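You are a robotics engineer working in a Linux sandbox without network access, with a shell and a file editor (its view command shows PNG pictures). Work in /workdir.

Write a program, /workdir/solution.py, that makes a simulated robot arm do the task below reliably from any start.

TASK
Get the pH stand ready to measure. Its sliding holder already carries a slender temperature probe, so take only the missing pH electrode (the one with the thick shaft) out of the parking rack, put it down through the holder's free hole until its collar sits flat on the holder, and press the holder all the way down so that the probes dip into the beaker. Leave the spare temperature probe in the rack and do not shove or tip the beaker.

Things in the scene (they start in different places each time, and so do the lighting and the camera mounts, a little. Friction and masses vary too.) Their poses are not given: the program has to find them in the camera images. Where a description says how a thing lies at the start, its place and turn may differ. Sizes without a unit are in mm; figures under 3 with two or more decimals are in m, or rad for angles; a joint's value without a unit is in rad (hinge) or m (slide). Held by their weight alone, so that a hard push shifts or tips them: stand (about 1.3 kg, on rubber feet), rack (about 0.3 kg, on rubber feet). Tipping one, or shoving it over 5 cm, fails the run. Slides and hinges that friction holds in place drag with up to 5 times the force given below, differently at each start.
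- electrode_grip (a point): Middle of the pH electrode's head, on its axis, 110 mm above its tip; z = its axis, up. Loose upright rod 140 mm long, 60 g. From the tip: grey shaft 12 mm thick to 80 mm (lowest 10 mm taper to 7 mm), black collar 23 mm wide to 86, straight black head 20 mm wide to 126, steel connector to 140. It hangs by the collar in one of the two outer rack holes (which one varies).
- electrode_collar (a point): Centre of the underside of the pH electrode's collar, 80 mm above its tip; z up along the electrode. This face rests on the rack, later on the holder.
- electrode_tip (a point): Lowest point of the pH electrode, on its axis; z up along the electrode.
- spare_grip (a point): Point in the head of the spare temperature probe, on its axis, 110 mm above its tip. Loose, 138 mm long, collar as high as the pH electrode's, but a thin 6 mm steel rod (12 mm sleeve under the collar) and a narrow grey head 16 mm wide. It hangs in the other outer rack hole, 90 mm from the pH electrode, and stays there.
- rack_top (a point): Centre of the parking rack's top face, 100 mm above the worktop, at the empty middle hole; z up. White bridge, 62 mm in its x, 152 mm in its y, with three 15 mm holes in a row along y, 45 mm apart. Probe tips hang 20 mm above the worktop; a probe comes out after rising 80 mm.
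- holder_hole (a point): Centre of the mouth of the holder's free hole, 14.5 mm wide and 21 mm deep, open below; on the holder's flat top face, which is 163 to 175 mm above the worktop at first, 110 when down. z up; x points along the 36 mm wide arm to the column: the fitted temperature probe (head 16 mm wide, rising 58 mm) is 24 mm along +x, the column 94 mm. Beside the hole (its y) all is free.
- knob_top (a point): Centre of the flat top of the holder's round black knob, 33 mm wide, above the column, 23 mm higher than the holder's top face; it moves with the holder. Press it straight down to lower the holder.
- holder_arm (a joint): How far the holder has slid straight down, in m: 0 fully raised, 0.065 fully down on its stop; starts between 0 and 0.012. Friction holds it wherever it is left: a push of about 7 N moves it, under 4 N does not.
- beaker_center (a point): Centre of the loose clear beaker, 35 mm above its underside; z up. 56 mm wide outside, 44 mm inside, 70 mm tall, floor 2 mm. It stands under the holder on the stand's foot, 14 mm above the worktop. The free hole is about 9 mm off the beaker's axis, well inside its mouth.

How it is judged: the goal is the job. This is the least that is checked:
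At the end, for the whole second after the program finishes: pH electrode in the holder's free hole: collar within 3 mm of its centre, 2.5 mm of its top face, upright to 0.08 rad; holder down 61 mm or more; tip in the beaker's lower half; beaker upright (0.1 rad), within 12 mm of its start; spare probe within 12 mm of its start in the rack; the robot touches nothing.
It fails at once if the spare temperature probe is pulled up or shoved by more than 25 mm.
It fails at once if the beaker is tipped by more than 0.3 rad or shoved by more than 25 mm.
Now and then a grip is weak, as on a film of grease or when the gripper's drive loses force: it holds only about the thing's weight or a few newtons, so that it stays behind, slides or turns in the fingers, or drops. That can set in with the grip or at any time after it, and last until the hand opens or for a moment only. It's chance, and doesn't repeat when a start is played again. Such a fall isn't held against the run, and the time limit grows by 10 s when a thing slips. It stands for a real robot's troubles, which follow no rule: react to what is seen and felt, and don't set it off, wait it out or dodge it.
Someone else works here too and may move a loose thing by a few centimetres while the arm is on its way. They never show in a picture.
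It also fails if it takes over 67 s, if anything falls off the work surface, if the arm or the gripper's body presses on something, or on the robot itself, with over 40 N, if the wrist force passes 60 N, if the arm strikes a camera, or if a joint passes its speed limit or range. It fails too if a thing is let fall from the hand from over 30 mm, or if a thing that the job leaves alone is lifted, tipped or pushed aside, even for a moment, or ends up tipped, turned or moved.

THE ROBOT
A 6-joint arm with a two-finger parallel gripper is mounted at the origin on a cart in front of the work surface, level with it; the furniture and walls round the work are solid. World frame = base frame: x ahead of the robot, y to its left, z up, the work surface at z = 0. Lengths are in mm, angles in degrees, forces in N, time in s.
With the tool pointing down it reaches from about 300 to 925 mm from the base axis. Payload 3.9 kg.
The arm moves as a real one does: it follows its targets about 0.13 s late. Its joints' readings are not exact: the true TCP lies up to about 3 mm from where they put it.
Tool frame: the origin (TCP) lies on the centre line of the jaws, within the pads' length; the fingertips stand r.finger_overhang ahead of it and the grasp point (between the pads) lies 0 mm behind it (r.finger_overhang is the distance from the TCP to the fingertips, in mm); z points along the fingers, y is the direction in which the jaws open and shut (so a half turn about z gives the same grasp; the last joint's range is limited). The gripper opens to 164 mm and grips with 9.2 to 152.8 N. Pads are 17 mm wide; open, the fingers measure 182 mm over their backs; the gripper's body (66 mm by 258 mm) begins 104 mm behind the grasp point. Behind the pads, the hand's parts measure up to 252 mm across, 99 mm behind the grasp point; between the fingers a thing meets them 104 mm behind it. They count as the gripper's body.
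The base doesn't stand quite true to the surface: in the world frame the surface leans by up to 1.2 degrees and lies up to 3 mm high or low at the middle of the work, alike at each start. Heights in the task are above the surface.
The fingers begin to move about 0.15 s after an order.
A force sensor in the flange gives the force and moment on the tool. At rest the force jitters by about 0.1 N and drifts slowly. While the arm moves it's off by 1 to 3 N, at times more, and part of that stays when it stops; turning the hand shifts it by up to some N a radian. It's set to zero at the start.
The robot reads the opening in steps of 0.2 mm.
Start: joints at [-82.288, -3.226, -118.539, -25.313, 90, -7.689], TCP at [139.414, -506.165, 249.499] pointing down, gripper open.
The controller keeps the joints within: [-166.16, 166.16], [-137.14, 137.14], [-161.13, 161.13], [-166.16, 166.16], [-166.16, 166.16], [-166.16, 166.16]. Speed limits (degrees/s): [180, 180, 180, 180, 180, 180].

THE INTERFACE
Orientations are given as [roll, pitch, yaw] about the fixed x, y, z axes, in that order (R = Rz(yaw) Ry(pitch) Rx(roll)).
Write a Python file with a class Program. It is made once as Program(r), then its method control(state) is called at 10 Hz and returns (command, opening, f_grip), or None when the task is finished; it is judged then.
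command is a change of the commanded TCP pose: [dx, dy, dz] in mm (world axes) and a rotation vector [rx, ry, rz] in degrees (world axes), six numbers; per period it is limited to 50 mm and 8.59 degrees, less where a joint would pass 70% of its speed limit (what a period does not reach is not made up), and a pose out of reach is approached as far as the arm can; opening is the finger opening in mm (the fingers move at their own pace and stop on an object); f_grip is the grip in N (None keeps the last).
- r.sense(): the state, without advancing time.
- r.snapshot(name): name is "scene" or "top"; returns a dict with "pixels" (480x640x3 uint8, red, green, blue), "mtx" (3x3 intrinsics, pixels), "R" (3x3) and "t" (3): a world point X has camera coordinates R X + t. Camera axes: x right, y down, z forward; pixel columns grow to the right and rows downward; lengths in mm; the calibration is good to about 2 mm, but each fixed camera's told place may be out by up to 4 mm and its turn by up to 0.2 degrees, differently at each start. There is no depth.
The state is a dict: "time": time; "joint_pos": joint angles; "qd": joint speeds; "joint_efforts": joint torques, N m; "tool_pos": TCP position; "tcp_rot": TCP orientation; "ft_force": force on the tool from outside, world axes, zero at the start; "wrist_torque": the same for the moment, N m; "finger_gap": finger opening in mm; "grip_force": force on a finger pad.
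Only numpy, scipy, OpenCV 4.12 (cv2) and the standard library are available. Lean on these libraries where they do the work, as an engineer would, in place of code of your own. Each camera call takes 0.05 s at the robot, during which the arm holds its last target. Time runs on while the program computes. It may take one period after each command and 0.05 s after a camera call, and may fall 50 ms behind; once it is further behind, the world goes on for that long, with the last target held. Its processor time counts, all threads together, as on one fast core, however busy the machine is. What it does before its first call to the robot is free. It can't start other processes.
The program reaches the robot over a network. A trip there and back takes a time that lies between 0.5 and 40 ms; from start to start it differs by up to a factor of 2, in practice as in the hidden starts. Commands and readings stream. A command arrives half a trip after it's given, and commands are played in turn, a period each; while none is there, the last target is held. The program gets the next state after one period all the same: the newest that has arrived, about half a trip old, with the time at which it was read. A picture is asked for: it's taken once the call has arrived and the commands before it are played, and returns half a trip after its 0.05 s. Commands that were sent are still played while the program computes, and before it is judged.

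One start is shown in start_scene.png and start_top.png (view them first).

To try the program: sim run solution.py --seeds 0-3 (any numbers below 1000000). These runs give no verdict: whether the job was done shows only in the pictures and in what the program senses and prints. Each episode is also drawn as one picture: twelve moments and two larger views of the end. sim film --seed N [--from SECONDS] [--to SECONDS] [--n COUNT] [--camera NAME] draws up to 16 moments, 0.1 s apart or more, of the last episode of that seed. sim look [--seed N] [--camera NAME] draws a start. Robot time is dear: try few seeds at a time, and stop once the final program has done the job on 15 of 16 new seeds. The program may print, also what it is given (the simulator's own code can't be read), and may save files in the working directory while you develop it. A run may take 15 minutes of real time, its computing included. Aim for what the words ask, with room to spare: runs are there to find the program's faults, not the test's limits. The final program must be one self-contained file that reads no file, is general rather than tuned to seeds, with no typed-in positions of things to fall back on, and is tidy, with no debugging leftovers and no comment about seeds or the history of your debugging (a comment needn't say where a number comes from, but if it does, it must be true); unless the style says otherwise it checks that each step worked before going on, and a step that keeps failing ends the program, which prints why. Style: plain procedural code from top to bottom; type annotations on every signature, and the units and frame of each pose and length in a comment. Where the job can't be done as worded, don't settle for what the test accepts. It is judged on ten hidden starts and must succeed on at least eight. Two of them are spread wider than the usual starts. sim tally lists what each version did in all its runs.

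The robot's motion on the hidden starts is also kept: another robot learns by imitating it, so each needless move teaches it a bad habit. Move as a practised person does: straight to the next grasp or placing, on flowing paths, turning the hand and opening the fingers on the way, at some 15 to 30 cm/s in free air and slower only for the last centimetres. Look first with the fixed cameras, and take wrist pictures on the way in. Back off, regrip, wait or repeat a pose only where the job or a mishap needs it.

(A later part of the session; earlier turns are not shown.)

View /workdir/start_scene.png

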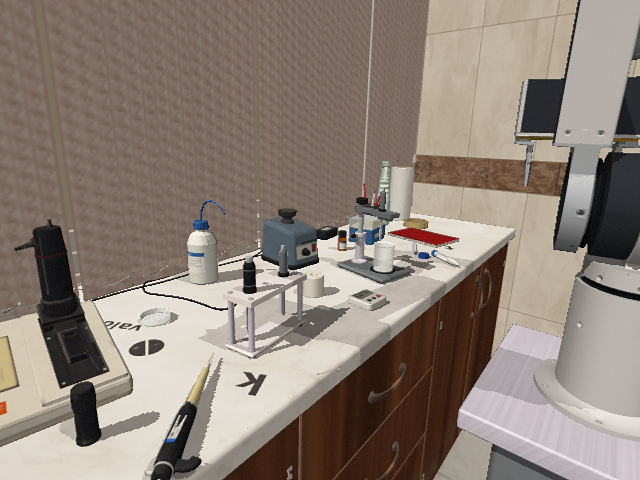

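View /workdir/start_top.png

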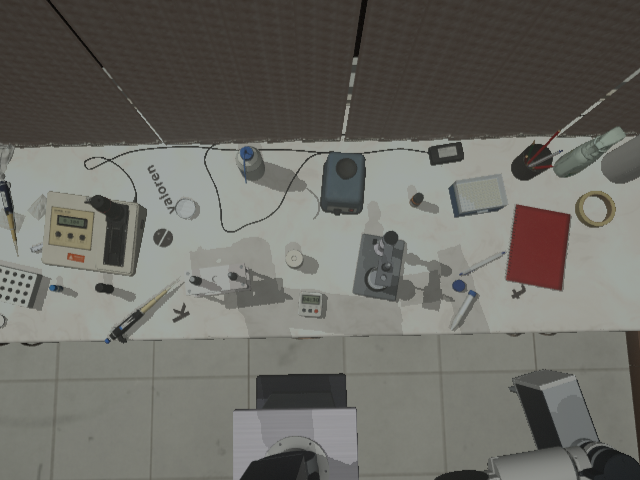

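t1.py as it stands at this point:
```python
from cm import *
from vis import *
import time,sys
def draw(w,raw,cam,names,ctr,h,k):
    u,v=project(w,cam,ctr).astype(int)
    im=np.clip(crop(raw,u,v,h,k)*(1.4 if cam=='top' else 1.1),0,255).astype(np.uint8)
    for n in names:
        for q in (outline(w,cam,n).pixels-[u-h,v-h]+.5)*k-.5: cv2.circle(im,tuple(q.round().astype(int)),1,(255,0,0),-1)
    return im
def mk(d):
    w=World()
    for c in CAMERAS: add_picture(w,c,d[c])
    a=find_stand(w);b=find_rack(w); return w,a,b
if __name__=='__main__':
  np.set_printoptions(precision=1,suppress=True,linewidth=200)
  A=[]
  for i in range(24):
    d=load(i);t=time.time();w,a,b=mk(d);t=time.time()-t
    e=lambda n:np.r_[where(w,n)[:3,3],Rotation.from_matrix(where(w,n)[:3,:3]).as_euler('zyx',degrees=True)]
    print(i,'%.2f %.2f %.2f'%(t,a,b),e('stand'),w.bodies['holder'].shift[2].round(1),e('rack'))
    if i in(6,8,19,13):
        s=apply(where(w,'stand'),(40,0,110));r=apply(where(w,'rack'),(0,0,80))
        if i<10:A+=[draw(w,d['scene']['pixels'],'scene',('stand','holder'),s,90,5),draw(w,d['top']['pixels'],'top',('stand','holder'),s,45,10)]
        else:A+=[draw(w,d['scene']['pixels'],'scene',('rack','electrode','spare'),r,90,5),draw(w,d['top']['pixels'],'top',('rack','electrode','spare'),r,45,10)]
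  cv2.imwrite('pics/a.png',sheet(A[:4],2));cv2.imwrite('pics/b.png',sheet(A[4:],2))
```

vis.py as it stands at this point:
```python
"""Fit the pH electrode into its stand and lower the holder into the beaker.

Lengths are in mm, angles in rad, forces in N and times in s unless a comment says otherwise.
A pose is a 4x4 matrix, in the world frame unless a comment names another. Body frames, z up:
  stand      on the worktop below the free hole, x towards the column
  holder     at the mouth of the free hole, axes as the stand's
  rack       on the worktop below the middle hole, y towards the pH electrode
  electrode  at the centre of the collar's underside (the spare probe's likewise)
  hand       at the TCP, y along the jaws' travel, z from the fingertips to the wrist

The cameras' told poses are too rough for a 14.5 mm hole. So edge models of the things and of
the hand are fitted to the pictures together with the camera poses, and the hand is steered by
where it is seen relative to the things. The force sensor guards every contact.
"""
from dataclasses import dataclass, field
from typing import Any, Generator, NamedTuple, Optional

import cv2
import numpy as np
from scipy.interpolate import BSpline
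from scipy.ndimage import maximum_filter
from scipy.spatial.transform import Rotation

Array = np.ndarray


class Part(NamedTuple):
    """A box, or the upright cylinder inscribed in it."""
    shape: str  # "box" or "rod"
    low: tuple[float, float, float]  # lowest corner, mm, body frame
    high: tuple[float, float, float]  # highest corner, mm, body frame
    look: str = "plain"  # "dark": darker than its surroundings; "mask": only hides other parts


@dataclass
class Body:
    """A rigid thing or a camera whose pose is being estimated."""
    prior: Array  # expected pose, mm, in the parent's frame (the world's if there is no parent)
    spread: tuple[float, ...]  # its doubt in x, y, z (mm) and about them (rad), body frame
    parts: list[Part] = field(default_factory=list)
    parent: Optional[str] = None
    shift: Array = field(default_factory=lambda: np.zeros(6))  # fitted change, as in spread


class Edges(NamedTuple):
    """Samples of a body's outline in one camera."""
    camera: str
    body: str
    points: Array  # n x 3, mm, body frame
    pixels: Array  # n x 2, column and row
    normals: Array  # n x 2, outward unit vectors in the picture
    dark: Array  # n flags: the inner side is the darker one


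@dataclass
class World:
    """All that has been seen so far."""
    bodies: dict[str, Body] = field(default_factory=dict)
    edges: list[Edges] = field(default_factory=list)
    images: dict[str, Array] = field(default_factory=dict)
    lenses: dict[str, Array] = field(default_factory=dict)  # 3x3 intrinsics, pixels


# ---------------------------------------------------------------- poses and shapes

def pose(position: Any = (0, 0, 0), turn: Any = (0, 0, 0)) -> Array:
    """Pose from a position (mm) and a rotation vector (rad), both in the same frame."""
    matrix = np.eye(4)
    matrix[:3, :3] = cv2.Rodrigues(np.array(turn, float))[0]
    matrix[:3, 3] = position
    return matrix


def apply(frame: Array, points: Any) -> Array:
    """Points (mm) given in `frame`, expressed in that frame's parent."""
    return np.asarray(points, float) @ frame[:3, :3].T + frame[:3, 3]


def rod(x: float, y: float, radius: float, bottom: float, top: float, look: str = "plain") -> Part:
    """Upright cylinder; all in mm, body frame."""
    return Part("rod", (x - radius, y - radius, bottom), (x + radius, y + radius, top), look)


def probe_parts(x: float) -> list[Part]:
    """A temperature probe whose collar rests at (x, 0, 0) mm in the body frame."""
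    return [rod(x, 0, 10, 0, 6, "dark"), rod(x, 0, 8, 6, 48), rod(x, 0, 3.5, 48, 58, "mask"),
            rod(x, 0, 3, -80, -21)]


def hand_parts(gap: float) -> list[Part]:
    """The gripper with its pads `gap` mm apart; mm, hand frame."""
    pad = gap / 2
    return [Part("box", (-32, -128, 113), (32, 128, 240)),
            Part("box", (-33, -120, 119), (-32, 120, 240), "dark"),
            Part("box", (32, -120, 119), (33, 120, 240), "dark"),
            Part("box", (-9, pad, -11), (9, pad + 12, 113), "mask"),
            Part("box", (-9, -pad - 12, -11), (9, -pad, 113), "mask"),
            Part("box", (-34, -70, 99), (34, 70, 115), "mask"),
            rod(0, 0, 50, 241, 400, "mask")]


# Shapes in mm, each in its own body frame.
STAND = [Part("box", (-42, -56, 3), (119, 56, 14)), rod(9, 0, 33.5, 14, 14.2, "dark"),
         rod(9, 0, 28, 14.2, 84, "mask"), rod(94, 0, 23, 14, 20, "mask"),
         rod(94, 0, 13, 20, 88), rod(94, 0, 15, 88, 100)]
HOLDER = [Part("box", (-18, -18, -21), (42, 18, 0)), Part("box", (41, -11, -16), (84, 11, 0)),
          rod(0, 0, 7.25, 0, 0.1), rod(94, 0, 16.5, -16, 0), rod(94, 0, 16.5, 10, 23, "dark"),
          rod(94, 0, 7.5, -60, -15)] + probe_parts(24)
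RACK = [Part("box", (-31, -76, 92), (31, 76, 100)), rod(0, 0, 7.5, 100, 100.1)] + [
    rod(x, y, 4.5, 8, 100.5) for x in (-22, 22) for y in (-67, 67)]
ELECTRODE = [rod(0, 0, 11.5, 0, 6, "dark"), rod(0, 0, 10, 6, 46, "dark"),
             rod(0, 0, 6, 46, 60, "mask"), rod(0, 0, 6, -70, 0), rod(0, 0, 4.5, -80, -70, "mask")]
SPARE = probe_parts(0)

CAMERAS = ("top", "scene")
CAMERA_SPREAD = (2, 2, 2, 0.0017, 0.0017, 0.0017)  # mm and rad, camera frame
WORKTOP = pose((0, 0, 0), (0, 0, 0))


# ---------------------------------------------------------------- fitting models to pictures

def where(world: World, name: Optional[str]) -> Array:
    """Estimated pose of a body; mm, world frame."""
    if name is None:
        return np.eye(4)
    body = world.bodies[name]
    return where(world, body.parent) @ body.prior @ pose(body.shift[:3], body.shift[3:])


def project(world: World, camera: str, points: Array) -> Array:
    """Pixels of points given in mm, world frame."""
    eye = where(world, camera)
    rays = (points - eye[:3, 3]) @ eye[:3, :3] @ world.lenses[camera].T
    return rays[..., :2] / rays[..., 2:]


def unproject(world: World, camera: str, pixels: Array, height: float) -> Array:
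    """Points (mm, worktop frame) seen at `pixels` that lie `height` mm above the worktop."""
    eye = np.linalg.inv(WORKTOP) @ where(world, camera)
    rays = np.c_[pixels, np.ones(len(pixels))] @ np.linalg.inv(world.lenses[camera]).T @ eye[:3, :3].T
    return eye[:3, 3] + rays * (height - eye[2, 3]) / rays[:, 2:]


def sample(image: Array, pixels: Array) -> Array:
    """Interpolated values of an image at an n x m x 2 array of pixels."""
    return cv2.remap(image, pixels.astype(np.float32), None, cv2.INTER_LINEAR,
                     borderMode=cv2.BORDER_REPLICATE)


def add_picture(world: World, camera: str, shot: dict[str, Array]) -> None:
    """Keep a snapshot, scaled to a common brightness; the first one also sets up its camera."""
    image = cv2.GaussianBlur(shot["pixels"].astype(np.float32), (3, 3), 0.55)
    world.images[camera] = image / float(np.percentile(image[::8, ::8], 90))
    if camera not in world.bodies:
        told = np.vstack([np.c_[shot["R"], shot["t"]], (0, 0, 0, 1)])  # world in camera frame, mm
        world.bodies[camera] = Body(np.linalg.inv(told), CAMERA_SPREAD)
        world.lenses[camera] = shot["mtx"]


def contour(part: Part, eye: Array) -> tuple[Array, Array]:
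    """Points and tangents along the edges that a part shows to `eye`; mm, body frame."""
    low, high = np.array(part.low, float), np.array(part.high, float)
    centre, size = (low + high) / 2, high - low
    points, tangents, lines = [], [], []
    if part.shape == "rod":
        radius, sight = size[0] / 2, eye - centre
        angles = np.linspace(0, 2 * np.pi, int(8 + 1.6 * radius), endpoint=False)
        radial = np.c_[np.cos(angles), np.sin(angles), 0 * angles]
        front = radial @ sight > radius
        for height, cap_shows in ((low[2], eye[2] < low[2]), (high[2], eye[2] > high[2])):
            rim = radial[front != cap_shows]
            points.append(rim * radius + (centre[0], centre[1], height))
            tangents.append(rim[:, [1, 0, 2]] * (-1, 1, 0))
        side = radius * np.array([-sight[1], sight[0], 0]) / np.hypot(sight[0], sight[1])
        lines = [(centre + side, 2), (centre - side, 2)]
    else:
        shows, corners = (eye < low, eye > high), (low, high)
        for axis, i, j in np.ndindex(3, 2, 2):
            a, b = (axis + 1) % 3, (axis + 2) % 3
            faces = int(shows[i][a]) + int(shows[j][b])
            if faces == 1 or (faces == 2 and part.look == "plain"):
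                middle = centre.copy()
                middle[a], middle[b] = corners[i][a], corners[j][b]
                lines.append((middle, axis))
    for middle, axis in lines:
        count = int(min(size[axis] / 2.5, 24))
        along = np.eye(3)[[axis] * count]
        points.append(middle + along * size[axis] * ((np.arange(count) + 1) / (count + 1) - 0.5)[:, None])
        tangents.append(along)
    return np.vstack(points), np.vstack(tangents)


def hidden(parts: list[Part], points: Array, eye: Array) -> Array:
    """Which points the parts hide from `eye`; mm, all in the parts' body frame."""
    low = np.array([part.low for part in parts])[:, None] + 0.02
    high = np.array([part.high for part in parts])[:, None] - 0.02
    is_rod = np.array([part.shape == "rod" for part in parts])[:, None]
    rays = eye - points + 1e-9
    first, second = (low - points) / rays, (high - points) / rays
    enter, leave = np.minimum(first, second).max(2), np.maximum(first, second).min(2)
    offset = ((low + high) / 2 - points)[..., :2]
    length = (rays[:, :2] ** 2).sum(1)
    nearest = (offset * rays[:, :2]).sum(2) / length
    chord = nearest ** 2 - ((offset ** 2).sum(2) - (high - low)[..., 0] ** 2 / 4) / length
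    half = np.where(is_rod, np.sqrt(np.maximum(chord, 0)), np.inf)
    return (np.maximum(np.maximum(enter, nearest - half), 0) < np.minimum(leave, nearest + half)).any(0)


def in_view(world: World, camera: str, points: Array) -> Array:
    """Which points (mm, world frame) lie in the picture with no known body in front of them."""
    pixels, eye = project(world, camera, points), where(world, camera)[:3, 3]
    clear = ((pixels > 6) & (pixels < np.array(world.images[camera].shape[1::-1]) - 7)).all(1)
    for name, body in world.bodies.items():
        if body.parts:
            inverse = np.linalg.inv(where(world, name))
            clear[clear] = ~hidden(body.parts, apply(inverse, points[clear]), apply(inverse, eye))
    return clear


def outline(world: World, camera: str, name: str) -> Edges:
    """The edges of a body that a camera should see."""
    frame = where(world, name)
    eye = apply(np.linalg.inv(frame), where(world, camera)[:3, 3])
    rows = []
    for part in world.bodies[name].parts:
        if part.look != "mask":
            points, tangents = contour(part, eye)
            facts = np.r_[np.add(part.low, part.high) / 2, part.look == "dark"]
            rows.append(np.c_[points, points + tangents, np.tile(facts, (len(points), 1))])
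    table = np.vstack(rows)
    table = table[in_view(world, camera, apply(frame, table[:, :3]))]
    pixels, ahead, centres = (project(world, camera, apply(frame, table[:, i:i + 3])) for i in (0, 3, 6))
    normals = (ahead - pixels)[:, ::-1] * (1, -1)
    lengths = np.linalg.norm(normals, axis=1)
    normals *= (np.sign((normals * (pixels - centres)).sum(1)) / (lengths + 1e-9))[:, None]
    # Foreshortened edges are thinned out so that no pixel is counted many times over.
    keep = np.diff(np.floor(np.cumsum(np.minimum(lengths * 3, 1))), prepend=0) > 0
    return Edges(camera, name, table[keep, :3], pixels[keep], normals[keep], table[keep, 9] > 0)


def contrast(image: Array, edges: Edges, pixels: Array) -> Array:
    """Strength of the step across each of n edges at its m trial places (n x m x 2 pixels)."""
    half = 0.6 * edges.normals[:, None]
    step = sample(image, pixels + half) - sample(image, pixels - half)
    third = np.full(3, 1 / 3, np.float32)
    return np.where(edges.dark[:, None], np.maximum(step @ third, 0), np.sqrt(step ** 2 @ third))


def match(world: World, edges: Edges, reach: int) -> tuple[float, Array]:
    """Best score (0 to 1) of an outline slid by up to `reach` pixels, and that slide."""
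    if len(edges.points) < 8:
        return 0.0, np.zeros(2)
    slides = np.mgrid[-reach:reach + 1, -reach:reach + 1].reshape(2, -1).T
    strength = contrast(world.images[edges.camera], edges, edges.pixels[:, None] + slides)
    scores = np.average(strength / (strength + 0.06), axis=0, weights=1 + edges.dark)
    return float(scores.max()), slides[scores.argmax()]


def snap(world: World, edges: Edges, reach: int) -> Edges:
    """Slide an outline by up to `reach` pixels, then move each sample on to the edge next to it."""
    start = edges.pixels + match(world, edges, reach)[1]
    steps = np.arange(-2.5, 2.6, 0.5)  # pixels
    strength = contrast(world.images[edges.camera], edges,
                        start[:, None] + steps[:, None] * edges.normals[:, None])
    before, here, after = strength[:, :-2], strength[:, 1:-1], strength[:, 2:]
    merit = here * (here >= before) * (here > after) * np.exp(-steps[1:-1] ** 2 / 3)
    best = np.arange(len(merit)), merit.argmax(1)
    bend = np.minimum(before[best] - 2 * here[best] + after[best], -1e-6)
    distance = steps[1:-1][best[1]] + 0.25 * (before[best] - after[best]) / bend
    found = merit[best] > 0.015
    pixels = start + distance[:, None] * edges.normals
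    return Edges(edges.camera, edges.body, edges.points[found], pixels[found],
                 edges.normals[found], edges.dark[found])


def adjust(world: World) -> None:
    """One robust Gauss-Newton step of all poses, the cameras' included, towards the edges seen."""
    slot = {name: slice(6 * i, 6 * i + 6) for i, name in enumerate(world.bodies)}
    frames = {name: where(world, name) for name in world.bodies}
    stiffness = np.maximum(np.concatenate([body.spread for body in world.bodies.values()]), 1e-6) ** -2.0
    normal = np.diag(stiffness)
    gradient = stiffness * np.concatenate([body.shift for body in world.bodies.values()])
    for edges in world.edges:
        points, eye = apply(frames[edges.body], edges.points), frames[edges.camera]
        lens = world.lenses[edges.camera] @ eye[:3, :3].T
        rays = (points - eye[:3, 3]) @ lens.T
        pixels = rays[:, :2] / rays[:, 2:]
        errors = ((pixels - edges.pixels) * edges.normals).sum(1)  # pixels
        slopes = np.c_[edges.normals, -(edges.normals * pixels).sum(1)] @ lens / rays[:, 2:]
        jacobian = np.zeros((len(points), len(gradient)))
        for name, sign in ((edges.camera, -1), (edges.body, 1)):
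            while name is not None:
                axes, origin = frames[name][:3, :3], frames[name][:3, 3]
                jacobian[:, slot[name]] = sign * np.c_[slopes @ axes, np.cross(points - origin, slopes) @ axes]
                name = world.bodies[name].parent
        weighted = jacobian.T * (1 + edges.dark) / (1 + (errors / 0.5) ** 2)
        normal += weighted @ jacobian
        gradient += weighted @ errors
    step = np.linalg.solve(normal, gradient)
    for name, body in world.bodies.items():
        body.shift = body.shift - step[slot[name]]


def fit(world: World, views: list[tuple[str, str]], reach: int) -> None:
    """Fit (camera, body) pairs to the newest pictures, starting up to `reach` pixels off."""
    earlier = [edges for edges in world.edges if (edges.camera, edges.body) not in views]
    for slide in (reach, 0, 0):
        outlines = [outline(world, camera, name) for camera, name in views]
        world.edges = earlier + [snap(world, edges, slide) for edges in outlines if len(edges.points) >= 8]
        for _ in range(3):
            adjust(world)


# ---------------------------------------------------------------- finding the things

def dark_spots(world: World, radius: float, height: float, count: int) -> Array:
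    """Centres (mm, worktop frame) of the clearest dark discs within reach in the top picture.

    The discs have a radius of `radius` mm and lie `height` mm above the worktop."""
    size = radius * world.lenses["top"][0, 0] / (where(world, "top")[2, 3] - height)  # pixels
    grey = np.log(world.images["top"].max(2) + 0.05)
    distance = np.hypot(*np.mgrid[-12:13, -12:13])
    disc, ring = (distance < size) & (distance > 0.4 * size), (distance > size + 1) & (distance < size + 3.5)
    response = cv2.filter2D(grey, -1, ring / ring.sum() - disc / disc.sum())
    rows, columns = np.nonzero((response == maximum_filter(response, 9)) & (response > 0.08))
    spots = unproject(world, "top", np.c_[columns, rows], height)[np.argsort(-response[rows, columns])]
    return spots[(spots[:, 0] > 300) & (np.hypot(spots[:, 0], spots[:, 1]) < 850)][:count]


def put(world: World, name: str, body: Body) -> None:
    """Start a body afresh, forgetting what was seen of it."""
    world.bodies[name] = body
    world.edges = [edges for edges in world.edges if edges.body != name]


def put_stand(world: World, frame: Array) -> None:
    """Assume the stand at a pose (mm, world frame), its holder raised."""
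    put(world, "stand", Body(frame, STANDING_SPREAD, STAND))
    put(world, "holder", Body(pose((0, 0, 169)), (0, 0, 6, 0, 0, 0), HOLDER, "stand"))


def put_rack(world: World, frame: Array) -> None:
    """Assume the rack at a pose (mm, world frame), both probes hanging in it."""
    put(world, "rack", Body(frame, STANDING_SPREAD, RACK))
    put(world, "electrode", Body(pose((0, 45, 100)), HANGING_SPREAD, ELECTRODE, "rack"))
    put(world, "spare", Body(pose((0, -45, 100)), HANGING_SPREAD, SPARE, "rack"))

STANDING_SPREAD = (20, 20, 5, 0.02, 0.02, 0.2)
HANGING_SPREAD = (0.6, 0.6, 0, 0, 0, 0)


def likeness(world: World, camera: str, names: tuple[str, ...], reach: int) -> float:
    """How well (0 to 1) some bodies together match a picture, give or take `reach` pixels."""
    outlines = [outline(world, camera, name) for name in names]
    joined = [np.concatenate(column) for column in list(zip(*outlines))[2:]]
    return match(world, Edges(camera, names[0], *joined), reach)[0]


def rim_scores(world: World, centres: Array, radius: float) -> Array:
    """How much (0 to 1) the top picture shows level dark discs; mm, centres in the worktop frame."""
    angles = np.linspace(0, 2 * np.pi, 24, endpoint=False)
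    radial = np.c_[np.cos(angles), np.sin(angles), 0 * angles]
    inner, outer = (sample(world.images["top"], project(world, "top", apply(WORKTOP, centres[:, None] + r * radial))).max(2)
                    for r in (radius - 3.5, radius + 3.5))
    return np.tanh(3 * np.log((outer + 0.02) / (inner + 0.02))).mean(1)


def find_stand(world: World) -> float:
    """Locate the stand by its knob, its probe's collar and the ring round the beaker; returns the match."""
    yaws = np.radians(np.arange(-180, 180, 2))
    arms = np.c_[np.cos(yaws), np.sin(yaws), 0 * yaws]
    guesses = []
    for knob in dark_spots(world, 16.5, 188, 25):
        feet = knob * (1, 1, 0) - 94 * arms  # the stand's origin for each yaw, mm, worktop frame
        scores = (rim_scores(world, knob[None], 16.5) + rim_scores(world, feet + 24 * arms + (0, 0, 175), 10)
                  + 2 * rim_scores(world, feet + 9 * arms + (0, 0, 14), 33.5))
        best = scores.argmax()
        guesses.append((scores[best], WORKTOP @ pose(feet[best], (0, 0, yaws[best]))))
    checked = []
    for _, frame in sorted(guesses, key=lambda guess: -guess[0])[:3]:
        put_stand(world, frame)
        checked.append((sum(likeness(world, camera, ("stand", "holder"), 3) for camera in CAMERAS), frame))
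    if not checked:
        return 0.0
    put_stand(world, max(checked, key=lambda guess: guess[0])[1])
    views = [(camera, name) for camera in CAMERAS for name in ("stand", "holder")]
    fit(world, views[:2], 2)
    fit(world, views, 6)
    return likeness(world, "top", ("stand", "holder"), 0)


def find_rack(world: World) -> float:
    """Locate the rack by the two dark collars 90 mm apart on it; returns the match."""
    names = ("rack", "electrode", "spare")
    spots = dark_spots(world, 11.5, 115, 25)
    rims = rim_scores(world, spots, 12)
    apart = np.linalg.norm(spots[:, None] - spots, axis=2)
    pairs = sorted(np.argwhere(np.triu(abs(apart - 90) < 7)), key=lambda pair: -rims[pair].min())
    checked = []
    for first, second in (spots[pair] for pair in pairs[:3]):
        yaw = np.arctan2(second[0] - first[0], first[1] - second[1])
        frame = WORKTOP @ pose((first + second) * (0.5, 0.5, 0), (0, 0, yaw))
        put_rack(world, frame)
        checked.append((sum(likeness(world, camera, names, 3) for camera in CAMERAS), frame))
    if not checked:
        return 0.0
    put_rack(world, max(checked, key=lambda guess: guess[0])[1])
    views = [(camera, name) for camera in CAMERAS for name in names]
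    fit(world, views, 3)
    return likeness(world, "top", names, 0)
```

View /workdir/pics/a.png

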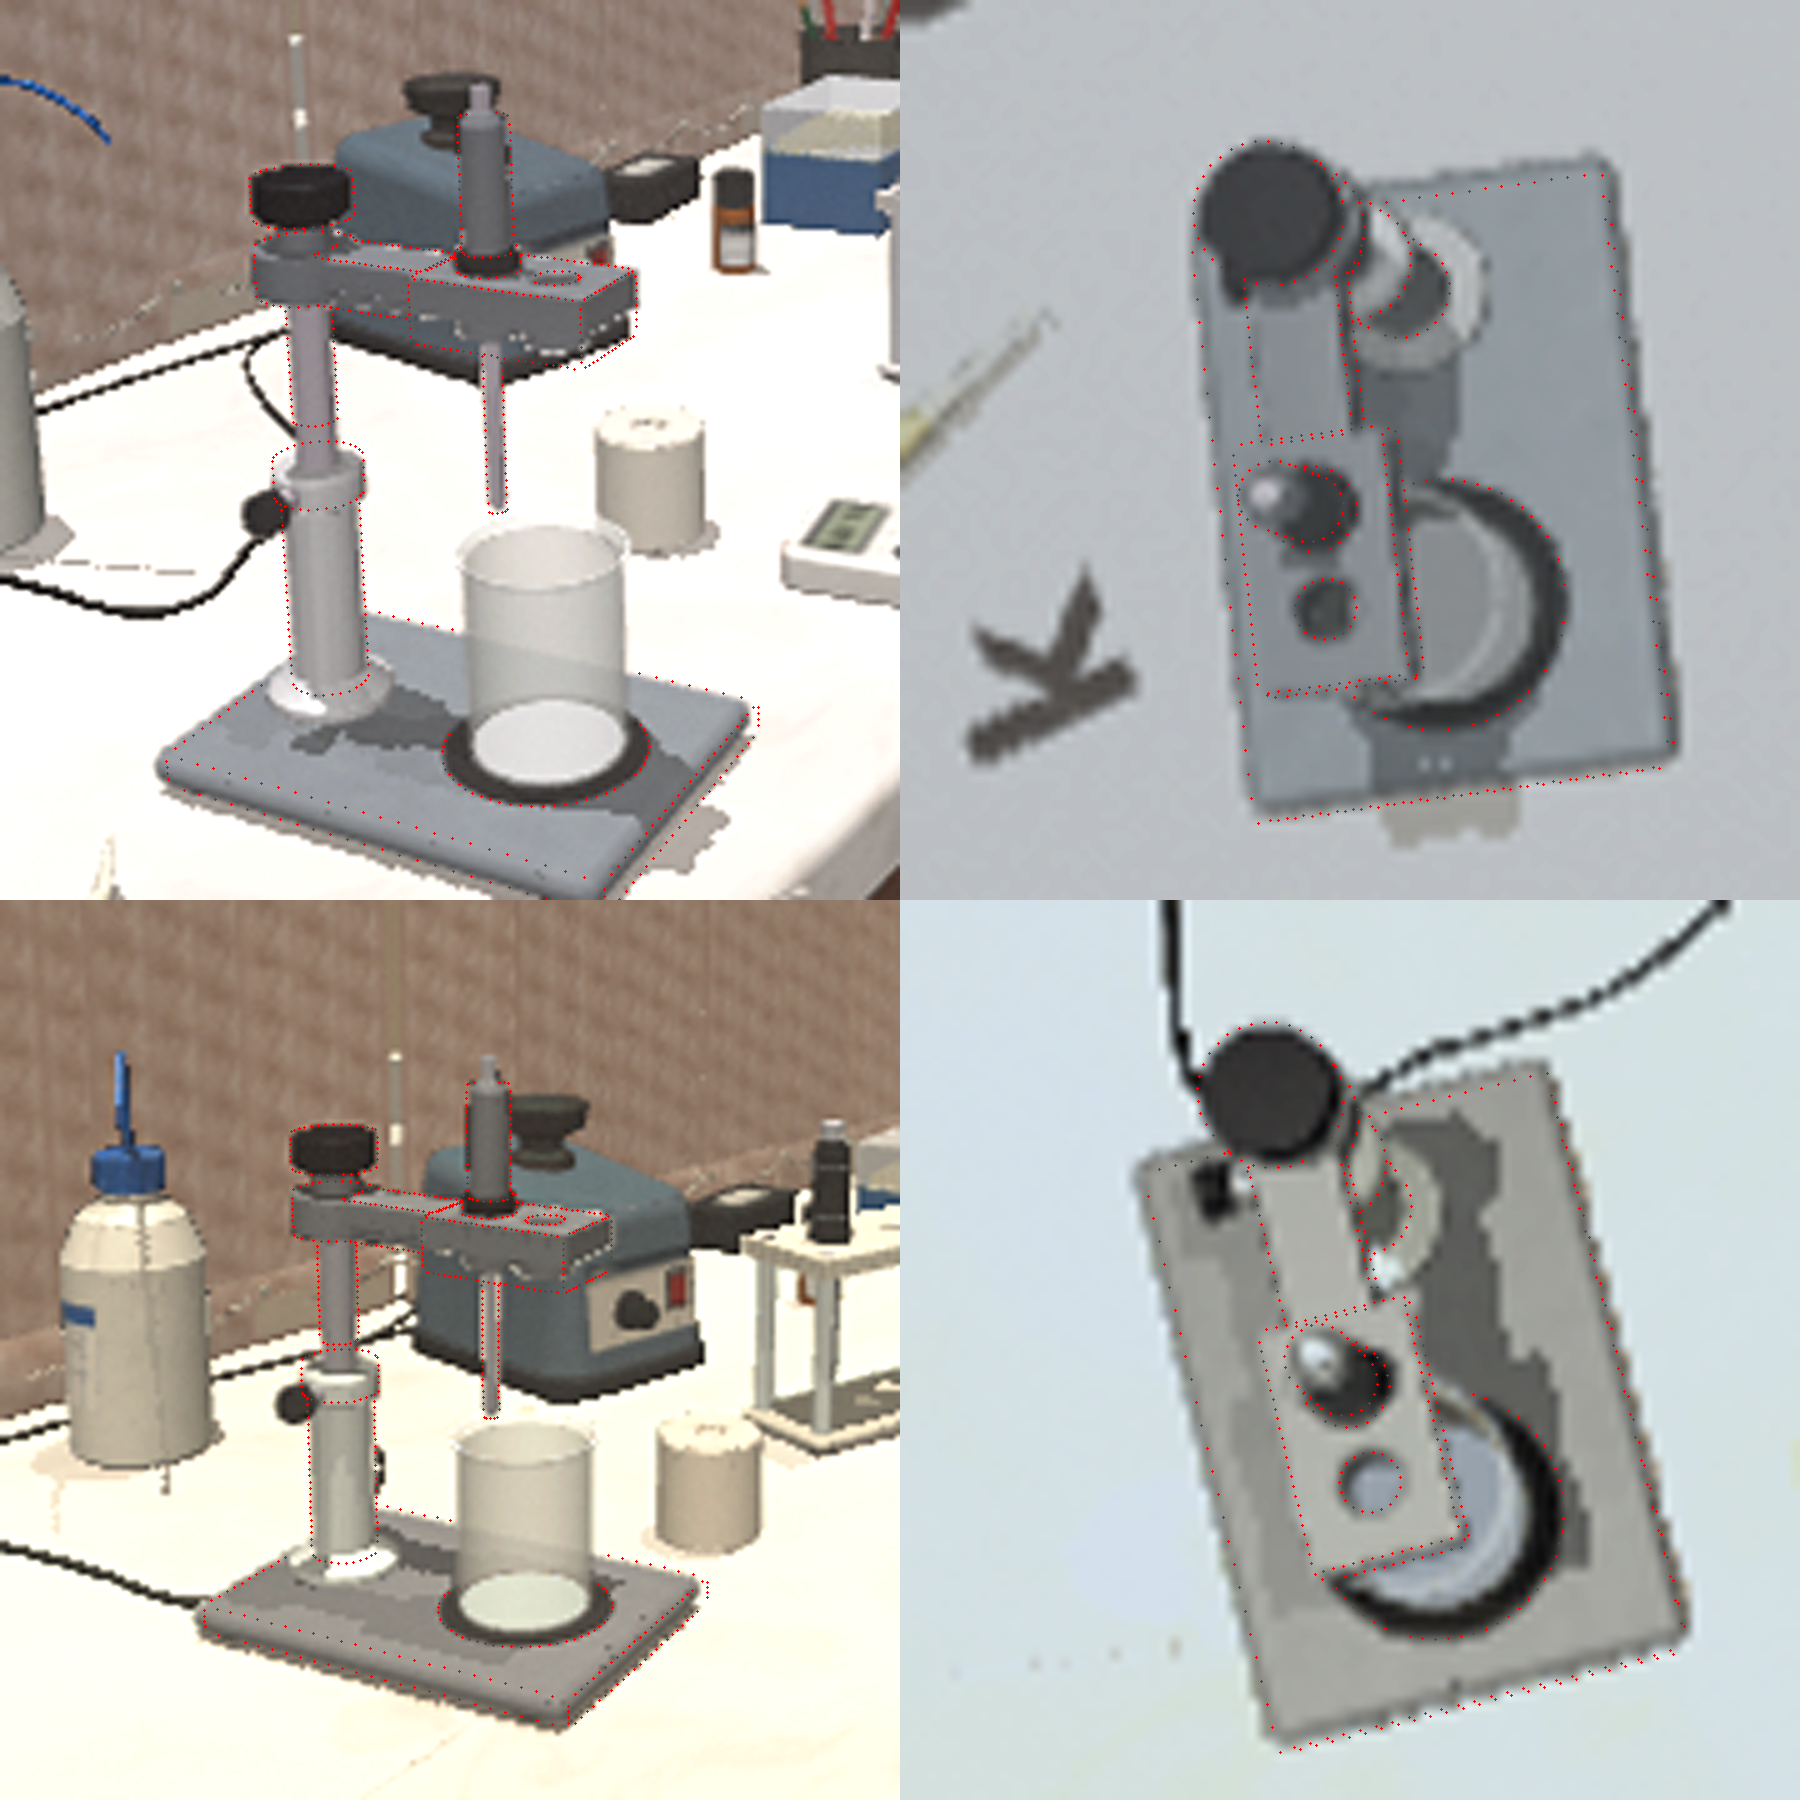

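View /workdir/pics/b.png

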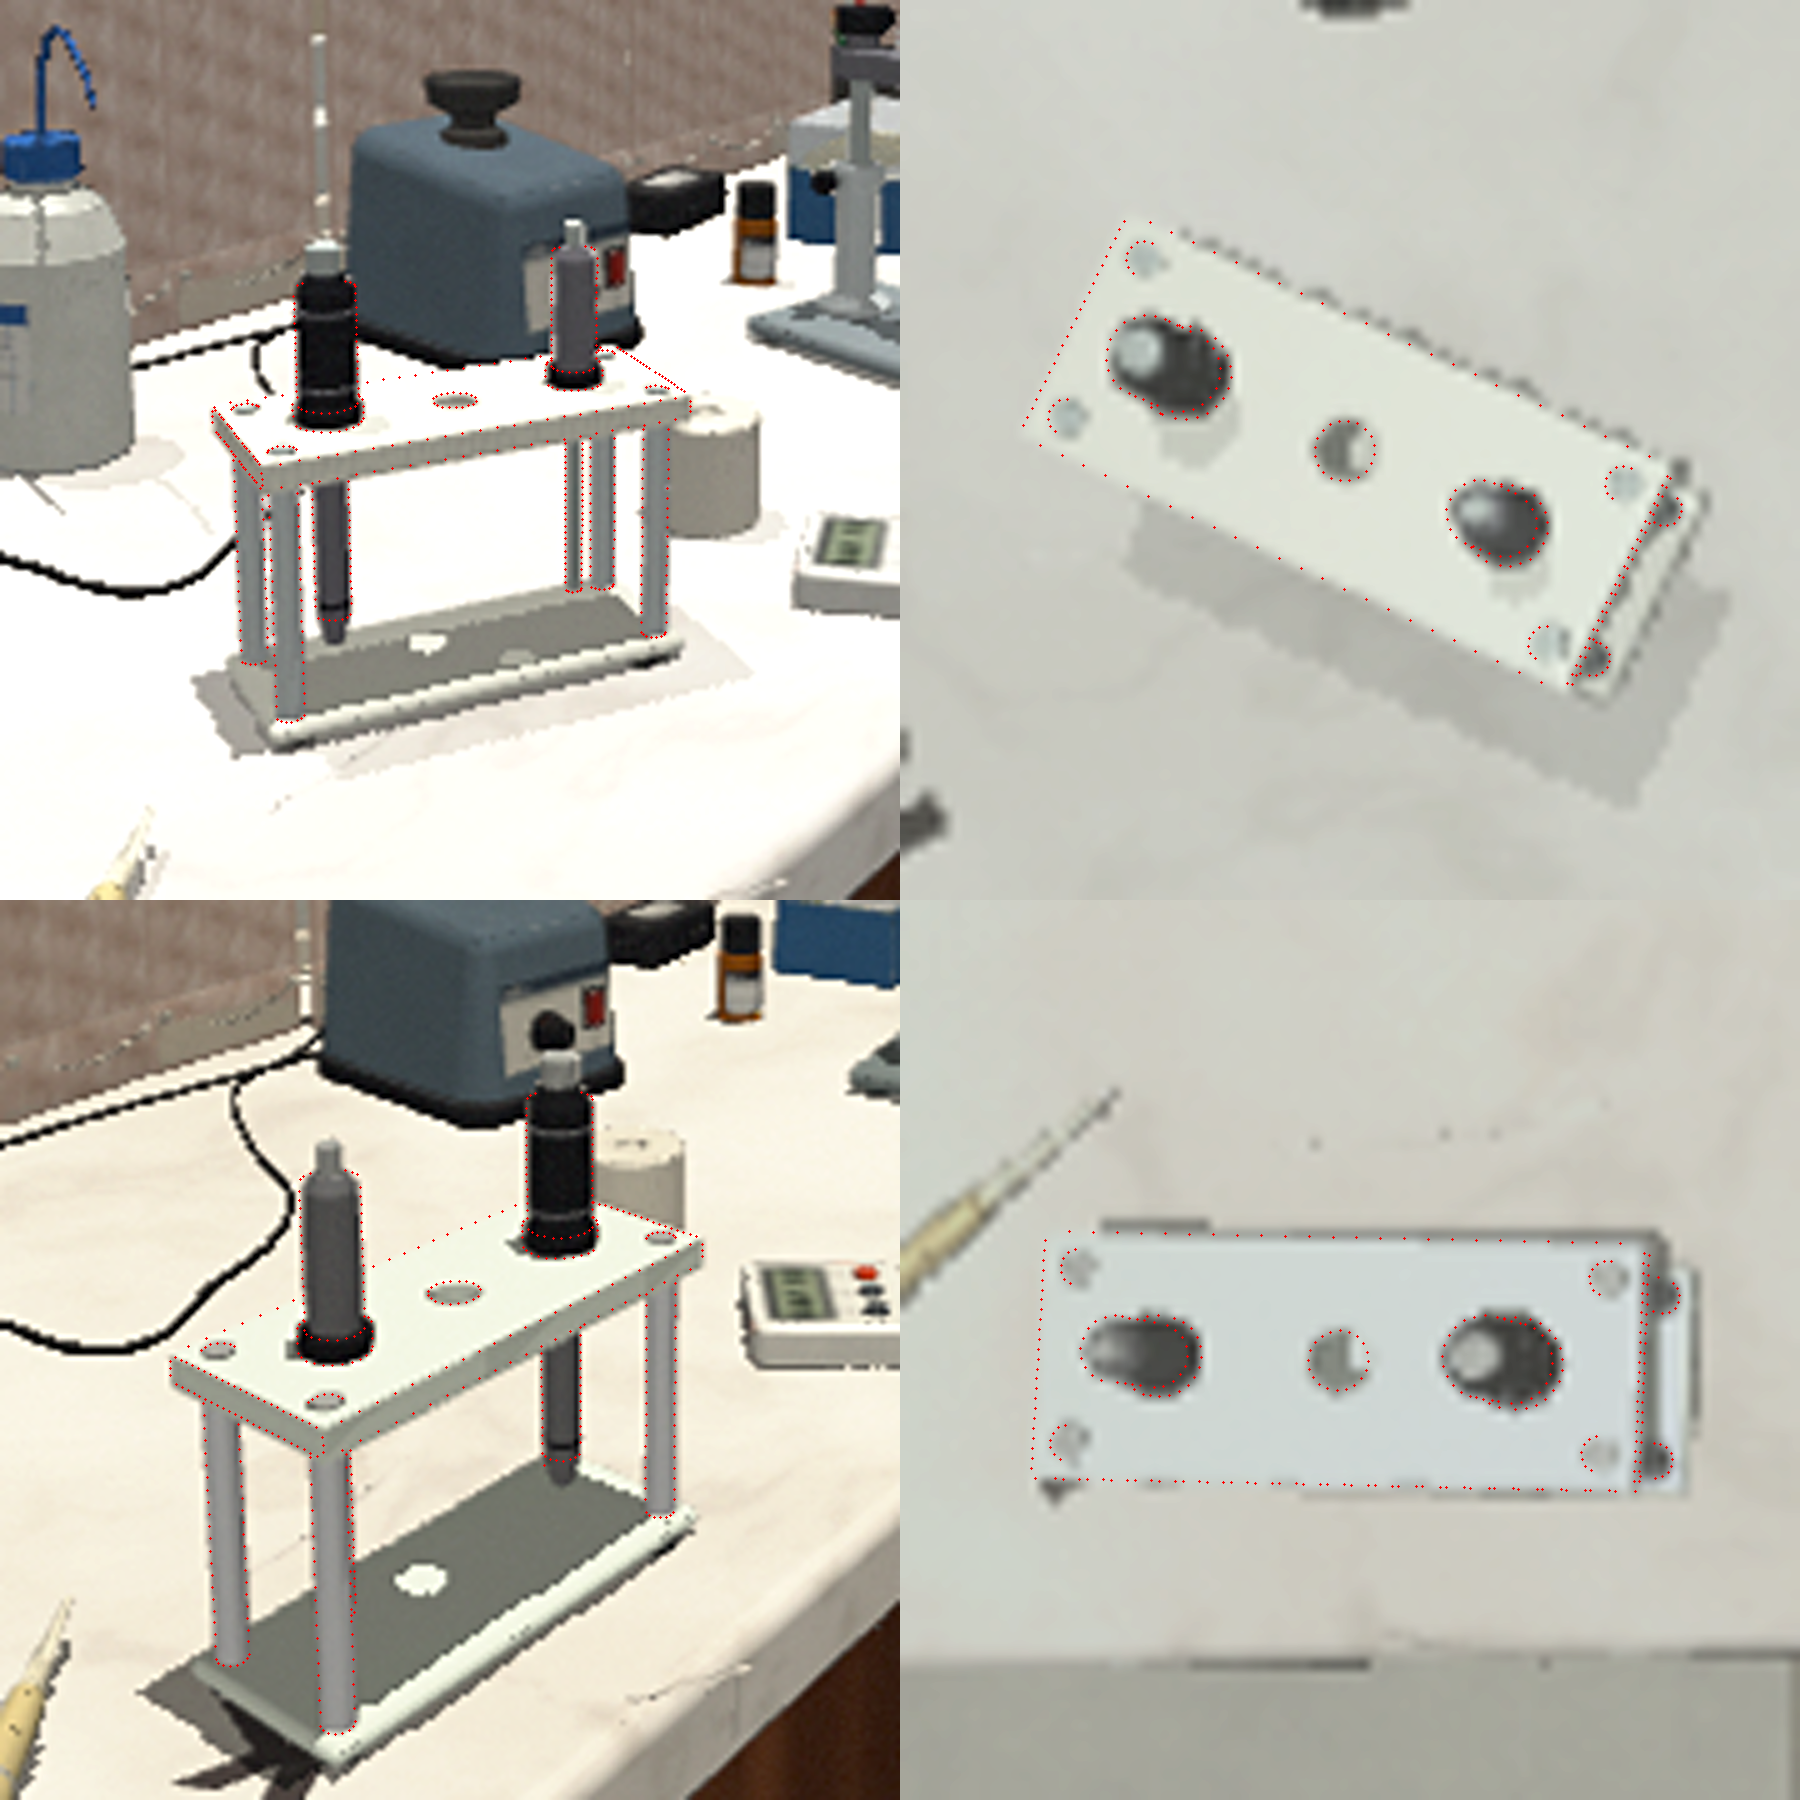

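```bash
cd /workdir; export OMP_NUM_THREADS=1; python3 - <<'E'
s=open('vis.py').read()
s=s.replace('(-42, -56, 3), (119, 56, 14)','(-38, -56, 4), (122, 56, 13)').replace('rod(94, 0, 13, 20, 88), rod(94, 0, 15, 88, 100)','rod(94, 0, 12.5, 20, 88), rod(94, 0, 15, 88, 97)')
s=s.replace('(-18, -18, -21), (42, 18, 0)','(-18, -18, -16), (42, 18, 0)').replace('rod(94, 0, 7.5, -60, -15)','rod(94, 0, 7, -80, -15)')
s=s.replace('''    put_rack(world, max(checked, key=lambda guess: guess[0])[1])
    views = [(camera, name) for camera in CAMERAS for name in names]
    fit(world, views, 3)
''','''    put_rack(world, max(checked, key=lambda guess: guess[0])[1])
    views = [(camera, name) for camera in CAMERAS for name in names]
    fit(world, views, 3)
    if head_contrast(world) < 0:
        put_rack(world, where(world, "rack") @ pose(turn=(0, 0, np.pi)))
        fit(world, views, 1)
''').replace('''def find_rack(''','''def head_contrast(world: World) -> float:
    """Log ratio of the spare's grey head to the electrode's black one: negative if they are mixed up."""
    ratios = []
    for camera in CAMERAS:
        shades = []
        for name in ("spare", "electrode"):
            frame = where(world, name)
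            facing = apply(np.linalg.inv(frame), where(world, camera)[:3, 3]) * (1, 1, 0)
            heights = np.arange(10, 42, 2) if camera == "scene" else np.arange(14, 30)  # mm
            axis = np.outer(heights, (0, 0, 1))
            skin = apply(frame, axis + 10.2 * facing / np.linalg.norm(facing))
            inside = apply(frame, axis + 8 * facing / np.linalg.norm(facing))[in_view(world, camera, skin)]
            if len(inside) >= 5:
                shades.append(np.median(sample(world.images[camera], project(world, camera, inside)[None])))
        ratios.append(np.log(shades[0] / shades[1]) if len(shades) == 2 else 0.0)
    world.dbg=ratios
    return float(sum(ratios))


def find_rack(''')
s=s.replace("WORKTOP = pose((0, 0, 0), (0, 0, 0))","WORKTOP = pose((0, 0, -7), (0.0105, -0.0145, 0))")
open('vis.py','w').write(s)
E
cat > t2.py <<'E'
from t1 import *
np.set_printoptions(precision=2,suppress=True,linewidth=200)
for i in (9,22):
    w,a,b=mk(load(i)); s=dark_spots(w,11.5,115,25); print(np.c_[s,rim_scores(w,s,12)])
for i in range(24):
    w,a,b=mk(load(i)); d=w.dbg; head_contrast(w); print(i,round(b,2),np.array(d),np.array(w.dbg))
E
python3 t2.py
```

```text
[[ 461.84  450.17  115.      1.  ]
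 [ 674.08 -322.71  115.      1.  ]
 [ 469.6   183.45  115.      0.73]
 [ 382.87  369.9   115.      0.88]
 [ 413.88  253.93  115.      0.97]
 [ 340.62  407.31  115.      0.85]
 [ 535.41  452.46  115.      0.63]
 [ 678.19  464.4   115.      0.65]
 [ 693.1  -412.08  115.      0.8 ]
 [ 434.84 -313.27  115.      0.92]
 [ 665.24  437.72  115.      0.73]
 [ 635.91 -420.56  115.      0.69]
 [ 685.9   490.8   115.      0.71]
 [ 530.55  426.7   115.      0.63]
 [ 660.15  416.77  115.      0.35]
 [ 664.3   -85.86  115.      0.72]
 [ 512.28 -307.19  115.      0.63]
 [ 657.19 -172.51  115.      0.61]
 [ 646.32 -119.08  115.      0.48]
 [ 667.   -413.88  115.      0.75]
 [ 623.9   373.48  115.      0.83]
 [ 463.12  571.71  115.      0.88]
 [ 627.85  520.3   115.      0.53]
 [ 652.67  369.95  115.      0.72]
 [ 583.05  302.24  115.      0.76]]
[[ 459.88  452.17  115.      1.  ]
 [ 673.24 -322.02  115.      0.99]
 [ 603.78  106.29  115.      0.74]
 [ 415.75  374.14  115.      0.98]
 [ 559.22  186.3   115.      0.92]
 [ 675.4   465.67  115.      0.64]
 [ 390.32  425.29  115.      0.7 ]
 [ 533.28  454.23  115.      0.62]
 [ 680.38  491.75  115.      0.72]
 [ 528.46  428.55  115.      0.6 ]
 [ 689.86 -411.81  115.      0.77]
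 [ 635.27 -418.15  115.      0.72]
 [ 523.4  -259.35  115.      0.6 ]
 [ 662.58  439.14  115.      0.62]
 [ 645.03 -117.53  115.      0.45]
 [ 657.58  418.28  115.      0.29]
 [ 660.32  -86.75  115.      0.67]
 [ 653.4  -171.14  115.      0.6 ]
 [ 625.21  521.49  115.      0.52]
 [ 463.54  573.54  115.      0.92]
 [ 621.59  375.22  115.      0.83]
 [ 445.5  -263.66  115.      0.69]
 [ 666.39 -413.81  115.      0.75]
 [ 650.81 -415.98  115.      0.74]
 [ 650.24  371.64  115.      0.7 ]]
0 0.61 [0.21 0.45] [0.21 0.45]
1 0.66 [0.66 1.31] [0.66 1.31]
2 0.69 [0.64 1.36] [0.64 1.36]
3 0.72 [0.67 1.18] [0.67 1.18]
4 0.56 [0.76 0.48] [0.76 0.48]
5 0.65 [1.35 1.31] [1.35 1.31]
6 0.58 [0.15 0.54] [0.15 0.54]
7 0.62 [1.13 0.39] [1.13 0.39]
8 0.63 [0.42 0.62] [0.42 0.62]
9 0.63 [0.49 1.47] [0.49 1.47]
10 0.68 [0.41 0.46] [0.41 0.46]
11 0.66 [0.29 1.22] [0.29 1.22]
12 0.63 [0.87 1.43] [0.87 1.43]
13 0.73 [0.22 1.24] [0.22 1.24]
14 0.73 [1.11 0.45] [1.11 0.45]
15 0.58 [0.11 1.25] [0.11 1.25]
16 0.63 [0.94 1.34] [0.94 1.34]
17 0.65 [0.08 1.24] [0.08 1.24]
18 0.74 [1.09 0.58] [1.09 0.58]
19 0.7 [0.09 1.29] [0.09 1.29]
20 0.6 [0.67 1.15] [0.67 1.15]
21 0.67 [ 0.03 -1.18] [-0.04  1.17]
22 0.27 [ 0.5  -0.51] [-0.62  0.52]
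23 0.71 [0.54 0.77] [0.54 0.77]
```

```bash
cd /workdir; export OMP_NUM_THREADS=1; python3 - <<'E'
s=open('vis.py').read()
a=s.index('    spots = dark_spots(world, 11.5, 115, 25)'); b=s.index('        put_rack(world, frame)\n')
s=s[:a]+'''    spots = dark_spots(world, 11.5, 115, 50)
    rims = rim_scores(world, spots, 12)
    plate = [(x, y, 100) for x in (-22, 22) for y in range(-56, 57, 8)]  # mm, rack frame
    guesses = []
    for pair in np.argwhere(np.triu(abs(np.linalg.norm(spots[:, None] - spots, axis=2) - 90) < 7)):
        first, second = spots[pair]
        yaw = np.arctan2(second[0] - first[0], first[1] - second[1])
        frame = WORKTOP @ pose((first + second) * (0.5, 0.5, 0), (0, 0, yaw))
        white = sample(world.images["top"], project(world, "top", apply(frame, plate))[None]).min(2)
        guesses.append((rims[pair].min() + 2 * white.mean() - 2 * white.std(), frame))
    checked = []
    for _, frame in sorted(guesses, key=lambda guess: -guess[0])[:4]:
'''+s[b:]
open('vis.py','w').write(s)
E
cat > t3.py <<'E'
from t1 import *
import vis,collections
np.set_printoptions(precision=2,suppress=True,linewidth=200)
acc=collections.defaultdict(list)
def gather(w,name,key):
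    b=w.bodies[name];P=b.parts
    for i,p in enumerate(P):
        if p.look=='mask':continue
        b.parts=[q if j==i else q._replace(look='mask') for j,q in enumerate(P)]
        for c in CAMERAS:
            e=outline(w,c,name)
            if len(e.points)<2: continue
            e=snap(w,e,0);F=where(w,name)
            f=lambda X:(project(w,c,apply(F,X))*e.normals).sum(1)
            r=(e.pixels*e.normals).sum(1)-f(e.points)
            G=np.stack([f(e.points+d)-f(e.points) for d in np.eye(3)],1)
            u=(e.points-p.low)/(np.array(p.high)-p.low)
            if p.shape=='box':J=np.c_[G*(1-u),G*u]
            else:J=np.c_[G[:,0],G[:,1],(G*(2*u-1))[:,:2].sum(1),G[:,2]*(1-u[:,2]),G[:,2]*u[:,2]]
            acc[key,i,p].append(np.c_[J,r])
    b.parts=P
def handpose(st):
    T=np.eye(4);T[:3,:3]=Rotation.from_euler('xyz',st['tcp_rot'],degrees=True).as_matrix()@np.diag([1,-1,-1]);T[:3,3]=st['tool_pos'];return T
Z=[];N=[];CS=[]
for i in range(24):
    w,a,b=mk(load(i)); print(i,round(a,2),round(b,2),w.bodies['holder'].shift[2].round(1),end=' | ')
    for n in('stand','holder','rack','electrode','spare'):gather(w,n,n)
    for n in('stand','rack'):Z.append(np.r_[where(w,n)[:3,3],n=='rack']);N.append(where(w,n)[:3,2])
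    CS.append(np.r_[w.bodies['top'].shift,w.bodies['scene'].shift,w.bodies['electrode'].shift[:2]]*([1,1,1,1e3,1e3,1e3]*2+[1,1]))
print();print('cam',np.mean(CS,0),np.std(CS,0))
Z=np.array(Z);A=np.c_[Z[:,0]-500,Z[:,1],np.ones(len(Z)),Z[:,3]-.5];x=np.linalg.lstsq(A,Z[:,2])[0];print('plane',x*[1e3,1e3,1,1],np.std(A@x-Z[:,2]),np.mean(N[::2],0)*1e3,np.mean(N[1::2],0)*1e3)
for i,f in((0,'66714'),(1,'77742')):
    w,a,b=mk(load(i))
    for k,h in enumerate(pickle.load(open(f'data/h_{f}.pkl','rb'))):
        for c in CAMERAS:add_picture(w,c,h[c])
        n=f'h{k}';put(w,n,Body(handpose(h['st']),(1.5,1.5,1.5,.002,.002,.002),hand_parts(h['st']['finger_gap'])))
        t=time.time();fit(w,[(c,n) for c in CAMERAS],4);t=time.time()-t;gather(w,n,'hand');w.bodies[n].parts=[]
        print(t,w.bodies[n].shift*[1,1,1,1e3,1e3,1e3],where(w,'holder')[:3,3]-w.bodies[n].shift[:3])
for (n,i,p),v in acc.items():
    M=np.vstack(v);J,r=M[:,:-1],M[:,-1];x=np.zeros(J.shape[1])
    for _ in range(20):
        W=1/(1+((r-J@x)/.5)**2);x=np.linalg.solve(J.T*W@J+.5*np.eye(len(x)),J.T*W@r)
    print(n,p.shape,p.low,p.high,len(r),x,'mad %.2f'%np.median(abs(r-J@x)))
E
python3 t3.py
```

```text
0 0.61 0.61 -5.3 | 1 0.57 0.66 5.2 | 2 0.6 0.69 -1.0 | 3 0.62 0.72 4.9 | 4 0.64 0.56 -1.2 | 5 0.6 0.65 -5.5 | 6 0.59 0.58 4.2 | 7 0.63 0.62 1.1 | 8 0.63 0.63 -0.2 | 9 0.63 0.63 1.6 | 10 0.59 0.68 -5.8 | 11 0.62 0.66 -1.7 | 12 0.63 0.63 -3.7 | 13 0.56 0.73 -5.4 | 14 0.59 0.73 -1.1 | 15 0.62 0.58 -5.9 | 16 0.6 0.63 -2.2 | 17 0.57 0.65 4.8 | 18 0.63 0.74 4.2 | 19 0.63 0.7 -0.9 | 20 0.53 0.6 1.0 | 21 0.58 0.67 -2.5 | 22 0.62 0.64 1.0 | 23 0.63 0.71 -0.3 | 
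cam [-0.08  0.34  1.27 -0.23 -0.03 -0.18 -0.09 -0.84 -0.03  0.45  0.11  0.03  0.   -0.04] [0.88 0.91 0.68 0.92 0.83 0.55 1.07 0.81 0.82 0.52 0.77 0.52 0.2  0.21]
plane [14.32 14.    1.96 -0.4 ] 1.5198791256984088 [ -9.84 -10.9  999.88] [-14.12  -8.7  999.85]
0.05347919464111328 [-0.3  -0.1  -0.01 -1.53  2.76  1.9 ] [533.03  82.98 167.3 ]
0.05387115478515625 [-0.41 -0.1   0.66 -0.74  2.44  2.08] [533.01  83.27 167.41]
0.0625312328338623 [ 1.07 -0.87  1.54 -1.42  1.08  1.02] [531.27  84.54 166.34]
0.05967426300048828 [ 1.5  -1.05  2.2  -1.88  0.94  2.5 ] [530.2   85.33 165.44]
0.05117344856262207 [-0.27  0.98 -0.46 -0.64  1.84  3.36] [ 406.83 -208.26  173.27]
0.052606821060180664 [-0.32  0.42 -0.04 -1.48  2.02  3.14] [ 406.84 -207.47  173.32]
0.0553591251373291 [ 0.79 -0.55  0.51 -1.46  0.76  1.33] [ 405.64 -206.05  172.55]
0.06084561347961426 [ 1.04 -0.74  0.87 -2.03 -0.05  3.52] [ 404.91 -205.43  171.85]
stand box (-38, -56, 4) (122, 56, 13) 5601 [-1.7  -1.91 -2.13  3.38  2.05 -1.  ] mad 0.32
stand rod (-24.5, -33.5, 14) (42.5, 33.5, 14.2) 1717 [ 0.39 -0.04 -0.04  0.24  0.33] mad 0.16
stand rod (81.5, -12.5, 20) (106.5, 12.5, 88) 1542 [ 0.2  -0.14 -0.02  2.79 -0.  ] mad 0.19
stand rod (79, -15, 88) (109, 15, 97) 871 [ 0.45 -0.46 -0.28 -1.15  0.46] mad 0.47
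holder box (-18, -18, -16) (42, 18, 0) 4842 [-0.68  0.07 -0.52 -0.67  0.02  0.19] mad 0.37
holder box (41, -11, -16) (84, 11, 0) 2404 [-1.88  0.09  0.4  -0.45 -0.29 -0.6 ] mad 0.42
holder rod (-7.25, -7.25, 0) (7.25, 7.25, 0.1) 813 [ 0.36  0.22 -0.03 -1.02  1.13] mad 0.56
holder rod (77.5, -16.5, -16) (110.5, 16.5, 0) 875 [-0.01 -0.05  1.03  0.52  0.29] mad 0.40
holder rod (77.5, -16.5, 10) (110.5, 16.5, 23) 1670 [ 0.16 -0.16 -0.39 -0.13 -0.46] mad 0.22
holder rod (87, -7, -80) (101, 7, -15) 907 [ 0.18  0.08 -0.21  0.    0.  ] mad 0.27
holder rod (14, -10, 0) (34, 10, 6) 787 [ 0.4  -0.11  0.34  0.49 -0.91] mad 0.18
holder rod (16, -8, 6) (32, 8, 48) 1705 [-0.36  0.48 -0.13  0.7  -1.05] mad 0.46
holder rod (21, -3, -80) (27, 3, -21) 1194 [ 0.06  0.06 -0.04  1.39 -1.34] mad 0.26
rack box (-31, -76, 92) (31, 76, 100) 5628 [ 0.25  0.41 -1.58 -0.27 -0.35  0.14] mad 0.21
rack rod (-7.5, -7.5, 100) (7.5, 7.5, 100.1) 836 [ 0.06 -0.15  0.28 -0.24 -0.77] mad 0.17
rack rod (-26.5, -71.5, 8) (-17.5, -62.5, 100.5) 1553 [0.02 0.05 0.44 0.7  0.1 ] mad 0.19
rack rod (-26.5, 62.5, 8) (-17.5, 71.5, 100.5) 1154 [ 0.21 -0.2   0.26  1.    0.1 ] mad 0.26
rack rod (17.5, -71.5, 8) (26.5, -62.5, 100.5) 1265 [-0.02  0.04  0.24  0.64  0.4 ] mad 0.28
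rack rod (17.5, 62.5, 8) (26.5, 71.5, 100.5) 1513 [ 0.   -0.09  0.39  0.49  0.3 ] mad 0.19
electrode rod (-11.5, -11.5, 0) (11.5, 11.5, 6) 810 [ 0.01 -0.01 -0.42  0.22 -0.66] mad 0.15
electrode rod (-10, -10, 6) (10, 10, 46) 1679 [ 0.03 -0.06 -0.09 -4.83  0.38] mad 0.25
electrode rod (-6, -6, -70) (6, 6, 0) 775 [ 0.02 -0.08 -0.06  0.47  0.  ] mad 0.16
spare rod (-10, -10, 0) (10, 10, 6) 811 [-0.03  0.04  0.13  0.28 -0.74] mad 0.11
spare rod (-8, -8, 6) (8, 8, 48) 1688 [ 0.04  0.01 -0.18  0.65 -0.64] mad 0.31
spare rod (-3, -3, -80) (3, 3, -21) 975 [-0.16  0.15  0.1   0.7   0.92] mad 0.19
hand box (-32, -128, 113) (32, 128, 240) 1680 [ 0.01 -0.16 -1.32  0.53 -0.12  0.42] mad 0.34
hand box (-33, -120, 119) (-32, 120, 240) 856 [-0.23  0.4   0.07  0.15 -0.08  0.07] mad 0.15
hand box (32, -120, 119) (33, 120, 240) 92 [ 0.   -0.1   0.   -0.08 -0.   -0.18] mad 0.16
```

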